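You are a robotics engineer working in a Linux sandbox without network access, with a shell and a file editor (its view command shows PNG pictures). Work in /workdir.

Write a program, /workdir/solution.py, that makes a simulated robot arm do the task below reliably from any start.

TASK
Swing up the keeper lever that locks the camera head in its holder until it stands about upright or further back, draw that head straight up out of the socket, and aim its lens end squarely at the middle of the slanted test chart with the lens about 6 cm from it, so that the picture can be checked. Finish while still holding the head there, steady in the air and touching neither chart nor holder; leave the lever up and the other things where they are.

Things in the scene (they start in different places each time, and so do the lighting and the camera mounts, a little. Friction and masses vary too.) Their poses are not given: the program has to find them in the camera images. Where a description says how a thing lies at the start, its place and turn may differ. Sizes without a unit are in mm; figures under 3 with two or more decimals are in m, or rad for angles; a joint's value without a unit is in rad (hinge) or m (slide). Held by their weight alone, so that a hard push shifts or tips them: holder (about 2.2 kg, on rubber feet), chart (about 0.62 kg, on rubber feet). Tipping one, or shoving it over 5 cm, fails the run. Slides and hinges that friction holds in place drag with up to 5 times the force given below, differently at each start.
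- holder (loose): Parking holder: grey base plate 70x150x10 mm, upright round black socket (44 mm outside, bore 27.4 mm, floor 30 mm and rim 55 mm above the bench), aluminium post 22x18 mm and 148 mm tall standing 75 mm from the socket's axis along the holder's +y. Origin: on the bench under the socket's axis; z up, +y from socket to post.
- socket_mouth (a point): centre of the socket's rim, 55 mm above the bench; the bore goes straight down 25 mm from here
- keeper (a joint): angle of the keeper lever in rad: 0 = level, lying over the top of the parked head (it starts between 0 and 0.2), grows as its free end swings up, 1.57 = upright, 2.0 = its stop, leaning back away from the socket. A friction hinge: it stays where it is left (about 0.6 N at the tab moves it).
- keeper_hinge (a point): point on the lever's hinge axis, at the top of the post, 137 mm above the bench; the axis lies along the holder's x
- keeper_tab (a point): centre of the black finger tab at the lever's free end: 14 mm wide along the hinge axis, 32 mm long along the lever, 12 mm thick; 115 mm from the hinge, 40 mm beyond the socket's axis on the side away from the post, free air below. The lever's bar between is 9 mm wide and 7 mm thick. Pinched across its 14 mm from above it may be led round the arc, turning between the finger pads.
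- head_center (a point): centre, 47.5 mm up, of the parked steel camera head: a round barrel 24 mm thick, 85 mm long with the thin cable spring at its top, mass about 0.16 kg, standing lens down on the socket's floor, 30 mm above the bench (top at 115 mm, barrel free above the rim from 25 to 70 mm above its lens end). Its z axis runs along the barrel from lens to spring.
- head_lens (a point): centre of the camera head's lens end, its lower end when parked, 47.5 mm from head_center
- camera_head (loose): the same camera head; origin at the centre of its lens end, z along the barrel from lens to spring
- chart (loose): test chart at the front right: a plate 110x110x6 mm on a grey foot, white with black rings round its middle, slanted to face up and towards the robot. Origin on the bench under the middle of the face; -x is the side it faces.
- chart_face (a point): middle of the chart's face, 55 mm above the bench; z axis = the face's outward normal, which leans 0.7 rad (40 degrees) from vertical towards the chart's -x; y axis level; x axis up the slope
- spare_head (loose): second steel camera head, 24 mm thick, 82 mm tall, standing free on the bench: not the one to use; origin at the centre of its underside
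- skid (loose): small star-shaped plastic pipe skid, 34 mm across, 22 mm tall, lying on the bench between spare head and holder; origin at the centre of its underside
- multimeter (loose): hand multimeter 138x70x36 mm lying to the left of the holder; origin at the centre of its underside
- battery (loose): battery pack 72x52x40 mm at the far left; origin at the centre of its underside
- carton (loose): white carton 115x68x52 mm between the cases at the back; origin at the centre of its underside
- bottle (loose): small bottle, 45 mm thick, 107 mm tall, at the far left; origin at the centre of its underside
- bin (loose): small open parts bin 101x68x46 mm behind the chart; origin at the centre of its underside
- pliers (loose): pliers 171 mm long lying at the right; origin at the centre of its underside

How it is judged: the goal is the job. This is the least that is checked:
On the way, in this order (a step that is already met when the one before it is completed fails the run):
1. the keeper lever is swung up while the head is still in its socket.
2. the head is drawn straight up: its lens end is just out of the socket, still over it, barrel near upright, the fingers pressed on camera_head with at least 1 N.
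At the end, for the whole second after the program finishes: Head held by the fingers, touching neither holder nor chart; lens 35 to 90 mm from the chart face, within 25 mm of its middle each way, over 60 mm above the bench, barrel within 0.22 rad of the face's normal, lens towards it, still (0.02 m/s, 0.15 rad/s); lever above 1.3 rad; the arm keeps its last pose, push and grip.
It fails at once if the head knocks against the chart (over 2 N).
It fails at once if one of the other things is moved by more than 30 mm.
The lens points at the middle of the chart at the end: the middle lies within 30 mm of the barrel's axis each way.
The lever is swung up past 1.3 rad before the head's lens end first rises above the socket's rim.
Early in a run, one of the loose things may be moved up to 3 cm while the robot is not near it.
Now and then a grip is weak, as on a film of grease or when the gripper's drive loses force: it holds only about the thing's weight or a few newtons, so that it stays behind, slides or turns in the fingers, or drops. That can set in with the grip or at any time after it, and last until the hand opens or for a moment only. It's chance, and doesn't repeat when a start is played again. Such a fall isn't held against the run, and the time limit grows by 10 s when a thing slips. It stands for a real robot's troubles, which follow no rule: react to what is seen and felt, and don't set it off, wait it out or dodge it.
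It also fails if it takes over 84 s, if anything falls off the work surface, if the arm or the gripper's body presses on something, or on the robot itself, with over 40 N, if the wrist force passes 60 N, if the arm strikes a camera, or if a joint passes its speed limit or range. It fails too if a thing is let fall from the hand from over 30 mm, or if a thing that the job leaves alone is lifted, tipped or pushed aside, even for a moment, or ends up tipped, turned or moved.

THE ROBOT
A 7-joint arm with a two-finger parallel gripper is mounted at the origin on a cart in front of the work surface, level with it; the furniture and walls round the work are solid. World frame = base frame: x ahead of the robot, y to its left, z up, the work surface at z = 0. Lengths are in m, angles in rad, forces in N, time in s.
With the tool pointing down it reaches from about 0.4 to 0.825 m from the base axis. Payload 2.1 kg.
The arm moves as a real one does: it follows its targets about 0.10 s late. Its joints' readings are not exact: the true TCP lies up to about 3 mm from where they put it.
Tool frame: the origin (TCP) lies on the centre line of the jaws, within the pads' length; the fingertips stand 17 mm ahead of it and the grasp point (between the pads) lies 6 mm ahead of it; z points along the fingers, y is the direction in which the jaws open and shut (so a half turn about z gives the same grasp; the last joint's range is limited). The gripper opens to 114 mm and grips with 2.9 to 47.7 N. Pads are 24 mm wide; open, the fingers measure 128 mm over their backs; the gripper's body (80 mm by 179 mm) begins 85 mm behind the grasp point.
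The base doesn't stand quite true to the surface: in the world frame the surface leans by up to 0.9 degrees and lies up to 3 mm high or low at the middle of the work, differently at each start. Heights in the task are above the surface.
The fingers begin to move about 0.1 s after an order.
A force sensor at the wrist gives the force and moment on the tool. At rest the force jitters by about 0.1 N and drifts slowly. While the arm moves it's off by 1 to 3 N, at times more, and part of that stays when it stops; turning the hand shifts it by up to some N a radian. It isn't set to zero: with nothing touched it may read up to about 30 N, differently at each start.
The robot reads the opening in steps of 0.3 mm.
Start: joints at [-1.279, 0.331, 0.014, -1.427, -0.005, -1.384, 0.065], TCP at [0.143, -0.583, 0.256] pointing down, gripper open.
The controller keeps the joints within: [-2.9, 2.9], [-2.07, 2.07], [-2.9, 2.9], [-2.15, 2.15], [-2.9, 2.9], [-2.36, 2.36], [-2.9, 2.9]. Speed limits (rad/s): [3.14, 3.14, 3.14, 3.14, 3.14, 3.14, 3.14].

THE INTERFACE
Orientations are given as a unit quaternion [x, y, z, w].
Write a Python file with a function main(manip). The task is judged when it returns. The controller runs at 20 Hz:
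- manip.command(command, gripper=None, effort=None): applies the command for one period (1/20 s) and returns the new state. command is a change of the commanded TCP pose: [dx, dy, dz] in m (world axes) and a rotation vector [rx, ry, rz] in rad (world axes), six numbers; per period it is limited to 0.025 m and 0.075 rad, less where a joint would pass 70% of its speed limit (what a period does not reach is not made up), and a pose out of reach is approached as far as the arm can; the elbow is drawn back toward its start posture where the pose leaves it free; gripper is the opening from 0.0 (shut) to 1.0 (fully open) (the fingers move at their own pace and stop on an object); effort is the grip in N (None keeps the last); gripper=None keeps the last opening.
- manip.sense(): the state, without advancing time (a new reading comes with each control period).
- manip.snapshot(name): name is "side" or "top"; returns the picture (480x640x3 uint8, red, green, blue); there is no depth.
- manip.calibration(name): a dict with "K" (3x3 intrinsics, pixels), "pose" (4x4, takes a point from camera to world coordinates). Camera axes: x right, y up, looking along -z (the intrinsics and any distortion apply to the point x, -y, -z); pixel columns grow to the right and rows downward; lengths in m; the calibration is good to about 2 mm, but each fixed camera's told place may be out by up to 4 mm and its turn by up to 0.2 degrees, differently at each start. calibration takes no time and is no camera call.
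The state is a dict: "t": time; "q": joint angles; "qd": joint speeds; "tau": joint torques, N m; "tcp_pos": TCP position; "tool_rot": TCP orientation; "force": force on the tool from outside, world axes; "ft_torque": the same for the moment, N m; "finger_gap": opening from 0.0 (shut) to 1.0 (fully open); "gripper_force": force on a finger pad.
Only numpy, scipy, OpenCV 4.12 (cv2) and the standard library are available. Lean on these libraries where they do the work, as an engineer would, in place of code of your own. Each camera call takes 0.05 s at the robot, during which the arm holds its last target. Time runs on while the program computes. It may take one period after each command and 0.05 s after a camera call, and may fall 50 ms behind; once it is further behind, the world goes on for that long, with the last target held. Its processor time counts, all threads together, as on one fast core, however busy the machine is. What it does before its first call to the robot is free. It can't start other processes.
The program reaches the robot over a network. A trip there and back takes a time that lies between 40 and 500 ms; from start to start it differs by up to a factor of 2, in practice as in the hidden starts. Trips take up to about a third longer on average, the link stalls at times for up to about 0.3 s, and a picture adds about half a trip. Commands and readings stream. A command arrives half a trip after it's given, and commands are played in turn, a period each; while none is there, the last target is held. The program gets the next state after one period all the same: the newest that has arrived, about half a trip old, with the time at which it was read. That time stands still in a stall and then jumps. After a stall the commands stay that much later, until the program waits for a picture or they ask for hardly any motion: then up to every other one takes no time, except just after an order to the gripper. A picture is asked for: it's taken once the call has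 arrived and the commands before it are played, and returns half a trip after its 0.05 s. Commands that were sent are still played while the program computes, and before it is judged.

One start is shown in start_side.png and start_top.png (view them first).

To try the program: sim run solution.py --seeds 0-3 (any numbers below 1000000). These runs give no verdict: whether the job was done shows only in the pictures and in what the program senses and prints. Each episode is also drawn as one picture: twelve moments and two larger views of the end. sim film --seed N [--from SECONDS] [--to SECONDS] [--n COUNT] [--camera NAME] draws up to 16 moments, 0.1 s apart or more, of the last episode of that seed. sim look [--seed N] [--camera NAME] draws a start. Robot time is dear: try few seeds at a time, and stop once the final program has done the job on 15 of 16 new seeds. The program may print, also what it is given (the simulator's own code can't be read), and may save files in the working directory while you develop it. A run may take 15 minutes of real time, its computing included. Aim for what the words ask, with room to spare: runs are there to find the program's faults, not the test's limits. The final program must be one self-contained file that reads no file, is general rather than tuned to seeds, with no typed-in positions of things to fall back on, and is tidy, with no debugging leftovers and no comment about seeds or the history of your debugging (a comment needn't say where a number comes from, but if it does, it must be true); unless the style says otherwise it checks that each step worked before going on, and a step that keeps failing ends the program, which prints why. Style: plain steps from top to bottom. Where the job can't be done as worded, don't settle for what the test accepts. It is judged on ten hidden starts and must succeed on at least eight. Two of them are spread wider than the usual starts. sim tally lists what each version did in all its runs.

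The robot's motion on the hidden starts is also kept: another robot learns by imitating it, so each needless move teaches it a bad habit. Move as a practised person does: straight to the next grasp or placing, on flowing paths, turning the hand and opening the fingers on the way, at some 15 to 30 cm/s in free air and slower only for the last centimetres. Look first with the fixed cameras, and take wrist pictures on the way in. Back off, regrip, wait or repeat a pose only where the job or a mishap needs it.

View /workdir/start_side.png

View /workdir/start_top.png

```bash
cd /workdir; ls -la; sim --help; sim run --help; sim look --help; sim film --help; nproc; python3 -c "import matplotlib"
```

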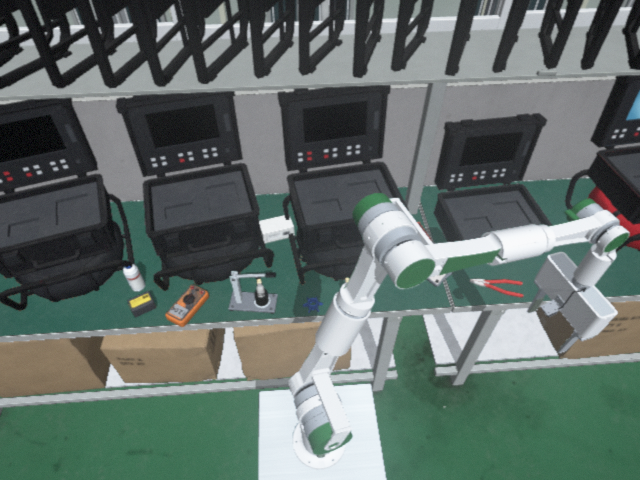

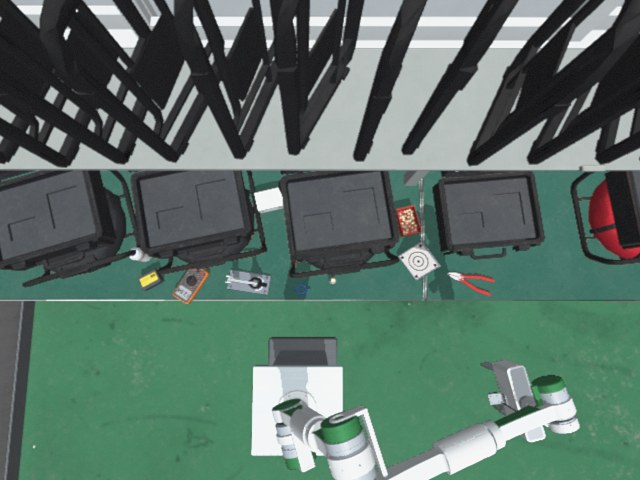

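```text
total 932
drwxr-xr-x  3 agent agent   4096 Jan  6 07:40 .
drwxr-xr-x 23 root  root    4096 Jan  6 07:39 ..
drwxr-xr-x  2 agent agent   4096 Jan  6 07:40 pics
-rw-r--r--  1 agent agent 493068 Jan  1  1970 start_side.png
-rw-r--r--  1 agent agent 444266 Jan  1  1970 start_top.png
usage: sim [-h] {run,look,film,tally} ...

positional arguments:
  {run,look,film,tally}

options:
  -h, --help            show this help message and exit
usage: sim run [-h] [--seeds SEEDS] [--film] program

positional arguments:
  program

options:
  -h, --help     show this help message and exit
  --seeds SEEDS
  --film
usage: sim look [-h] [--seed SEED] [--camera CAMERA]

options:
  -h, --help       show this help message and exit
  --seed SEED
  --camera CAMERA
usage: sim film [-h] [--seed SEED] [--from START] [--to STOP] [--n N]
                [--camera CAMERA]

options:
  -h, --help       show this help message and exit
  --seed SEED
  --from START
  --to STOP
  --n N
  --camera CAMERA
4
Traceback (most recent call last):
  File "<string>", line 1, in <module>
    import matplotlib
ModuleNotFoundError: No module named 'matplotlib'
```

```bash
cd /workdir; mkdir -p d; cat > probe.py <<'E'
import numpy as np, pickle, time
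def main(manip):
    s=manip.sense(); print(s)
    D={'s':s}
    for n in ('top','side'):
        D['c'+n]=manip.calibration(n); D[n]=[manip.snapshot(n) for i in range(2)]
        print(D['c'+n], manip.sense()['t'])
    pickle.dump(D,open('d/p_%d.pk'%(time.time()*1000),'wb'))
E
sim run probe.py --seeds 0-1; ls d pics; sim look --seed 2; sim look --seed 3 --camera top; ls pics; python3 -c "import cv2,scipy,numpy;print(cv2.__version__,scipy.__version__,numpy.__version__)"
```

```text
seed 0: ran (2.65 s)
  peaks (forces smoothed over 0.04 s; joint_speed as a share of its limit): {'wrist_N': 0.18, 'joint_speed': 0.0}
  printed:
    {'t': 0.0, 'q': array([-1.27760551e+00,  3.34725936e-01,  1.73721331e-02, -1.43146500e+00,
           -4.34183912e-05, -1.38355921e+00,  6.61125095e-02]), 'qd': array([ 0.00113352,  0.0040133 ,  0.00041099, -0.00387405,  0.00561499,
            0.00134644,  0.0003598 ]), 'tau': array([-1.73411677e-02, -1.90158077e+01, -8.36684112e-01,  1.00591732e+01,
           -4.29889156e-01, -2.98873361e-01,  5.27803467e-02]), 'tcp_pos': array([ 0.14661423, -0.58035533,  0.25092132]), 'tool_rot': array([ 0.78774609, -0.61598021, -0.00175929, -0.00462283]), 'force': array([  4.18001755,   7.89473377, -13.21479512]), 'ft_torque': array([ 0.26761937, -0.01476287,  0.07451756]), 'gripper_force': 0.0, 'finger_gap': 1.0000176149374669}
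    {'K': array([[389.11062255,   0.        , 313.86592965],
           [  0.        , 389.11062255, 237.26842589],
           [  0.        ,   0.        ,   1.        ]]), 'pose': array([[ 0.00407082,  0.99256242, -0.12166872,  0.43429588],
           [-0.99997235,  0.00328335, -0.00667204, -0.03698117],
           [-0.00622293,  0.12169251,  0.99254834,  1.42366702],
           [ 0.        ,  0.        ,  0.        ,  1.        ]])} 0.5833
    {'K': array([[452.80216448,   0.        , 315.9907087 ],
           [  0.        , 452.80216448, 245.70762833],
           [  0.        ,   0.        ,   1.        ]]), 'pose': array([[-0.12407352,  0.7353929 , -0.66618544, -0.41039661],
           [-0.99202997, -0.10678999,  0.06687634,  0.04105195],
           [-0.02196155,  0.66917351,  0.7427816 ,  1.21819287],
           [ 0.        ,  0.        ,  0.        ,  1.        ]])} 1.2583
seed 1: ran (2.98 s)
  peaks (forces smoothed over 0.04 s; joint_speed as a share of its limit): {'wrist_N': 0.35, 'joint_speed': 0.01}
  printed:
    {'t': 0.0, 'q': array([-1.28041653e+00,  3.34757178e-01,  1.70911242e-02, -1.42729762e+00,
           -1.90295294e-04, -1.38236226e+00,  6.44026537e-02]), 'qd': array([ 0.01496276,  0.00214825, -0.00113694,  0.00146571,  0.00704316,
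            0.00358361, -0.00790364]), 'tau': array([  0.42406064, -19.1035935 ,  -0.62336902,  12.62564382,
            -0.29741045,  -0.21167696,   0.06999996]), 'tcp_pos': array([ 0.14540486, -0.58280238,  0.25275336]), 'tool_rot': array([ 7.87334729e-01, -6.16518231e-01,  3.85446541e-04, -3.02454189e-03]), 'force': array([ 1.13718254, -7.62557053, -3.41029259]), 'ft_torque': array([ 0.01910238, -0.01468361,  0.02758409]), 'gripper_force': 0.0, 'finger_gap': 1.0000176149374669}
    {'K': array([[389.11062255,   0.        , 313.86592965],
           [  0.        , 389.11062255, 237.26842589],
           [  0.        ,   0.        ,   1.        ]]), 'pose': array([[-0.01922094,  0.99620351, -0.08490656,  0.4537977 ],
           [-0.99978969, -0.01854363,  0.0087586 , -0.03537563],
           [ 0.00715087,  0.08505705,  0.99635042,  1.41955291],
           [ 0.        ,  0.        ,  0.        ,  1.        ]])} 0.7167
    {'K': array([[452.80216448,   0.        , 315.9907087 ],
           [  0.        , 452.80216448, 245.70762833],
           [  0.        ,   0.        ,   1.        ]]), 'pose': array([[-0.13164779,  0.75881929, -0.63785746, -0.37773513],
           [-0.99129234, -0.10265053,  0.08247648,  0.05743955],
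           [-0.00289167,  0.64316106,  0.76572547,  1.24930733],
           [ 0.        ,  0.        ,  0.        ,  1.        ]])} 1.5583
2 run
d:
p_1799221251831.pk
p_1799221252268.pk

pics:
picture: /workdir/pics/look_1.png
picture: /workdir/pics/look_2.png
look_1.png
look_2.png
4.12.0 1.16.1 2.3.5
```

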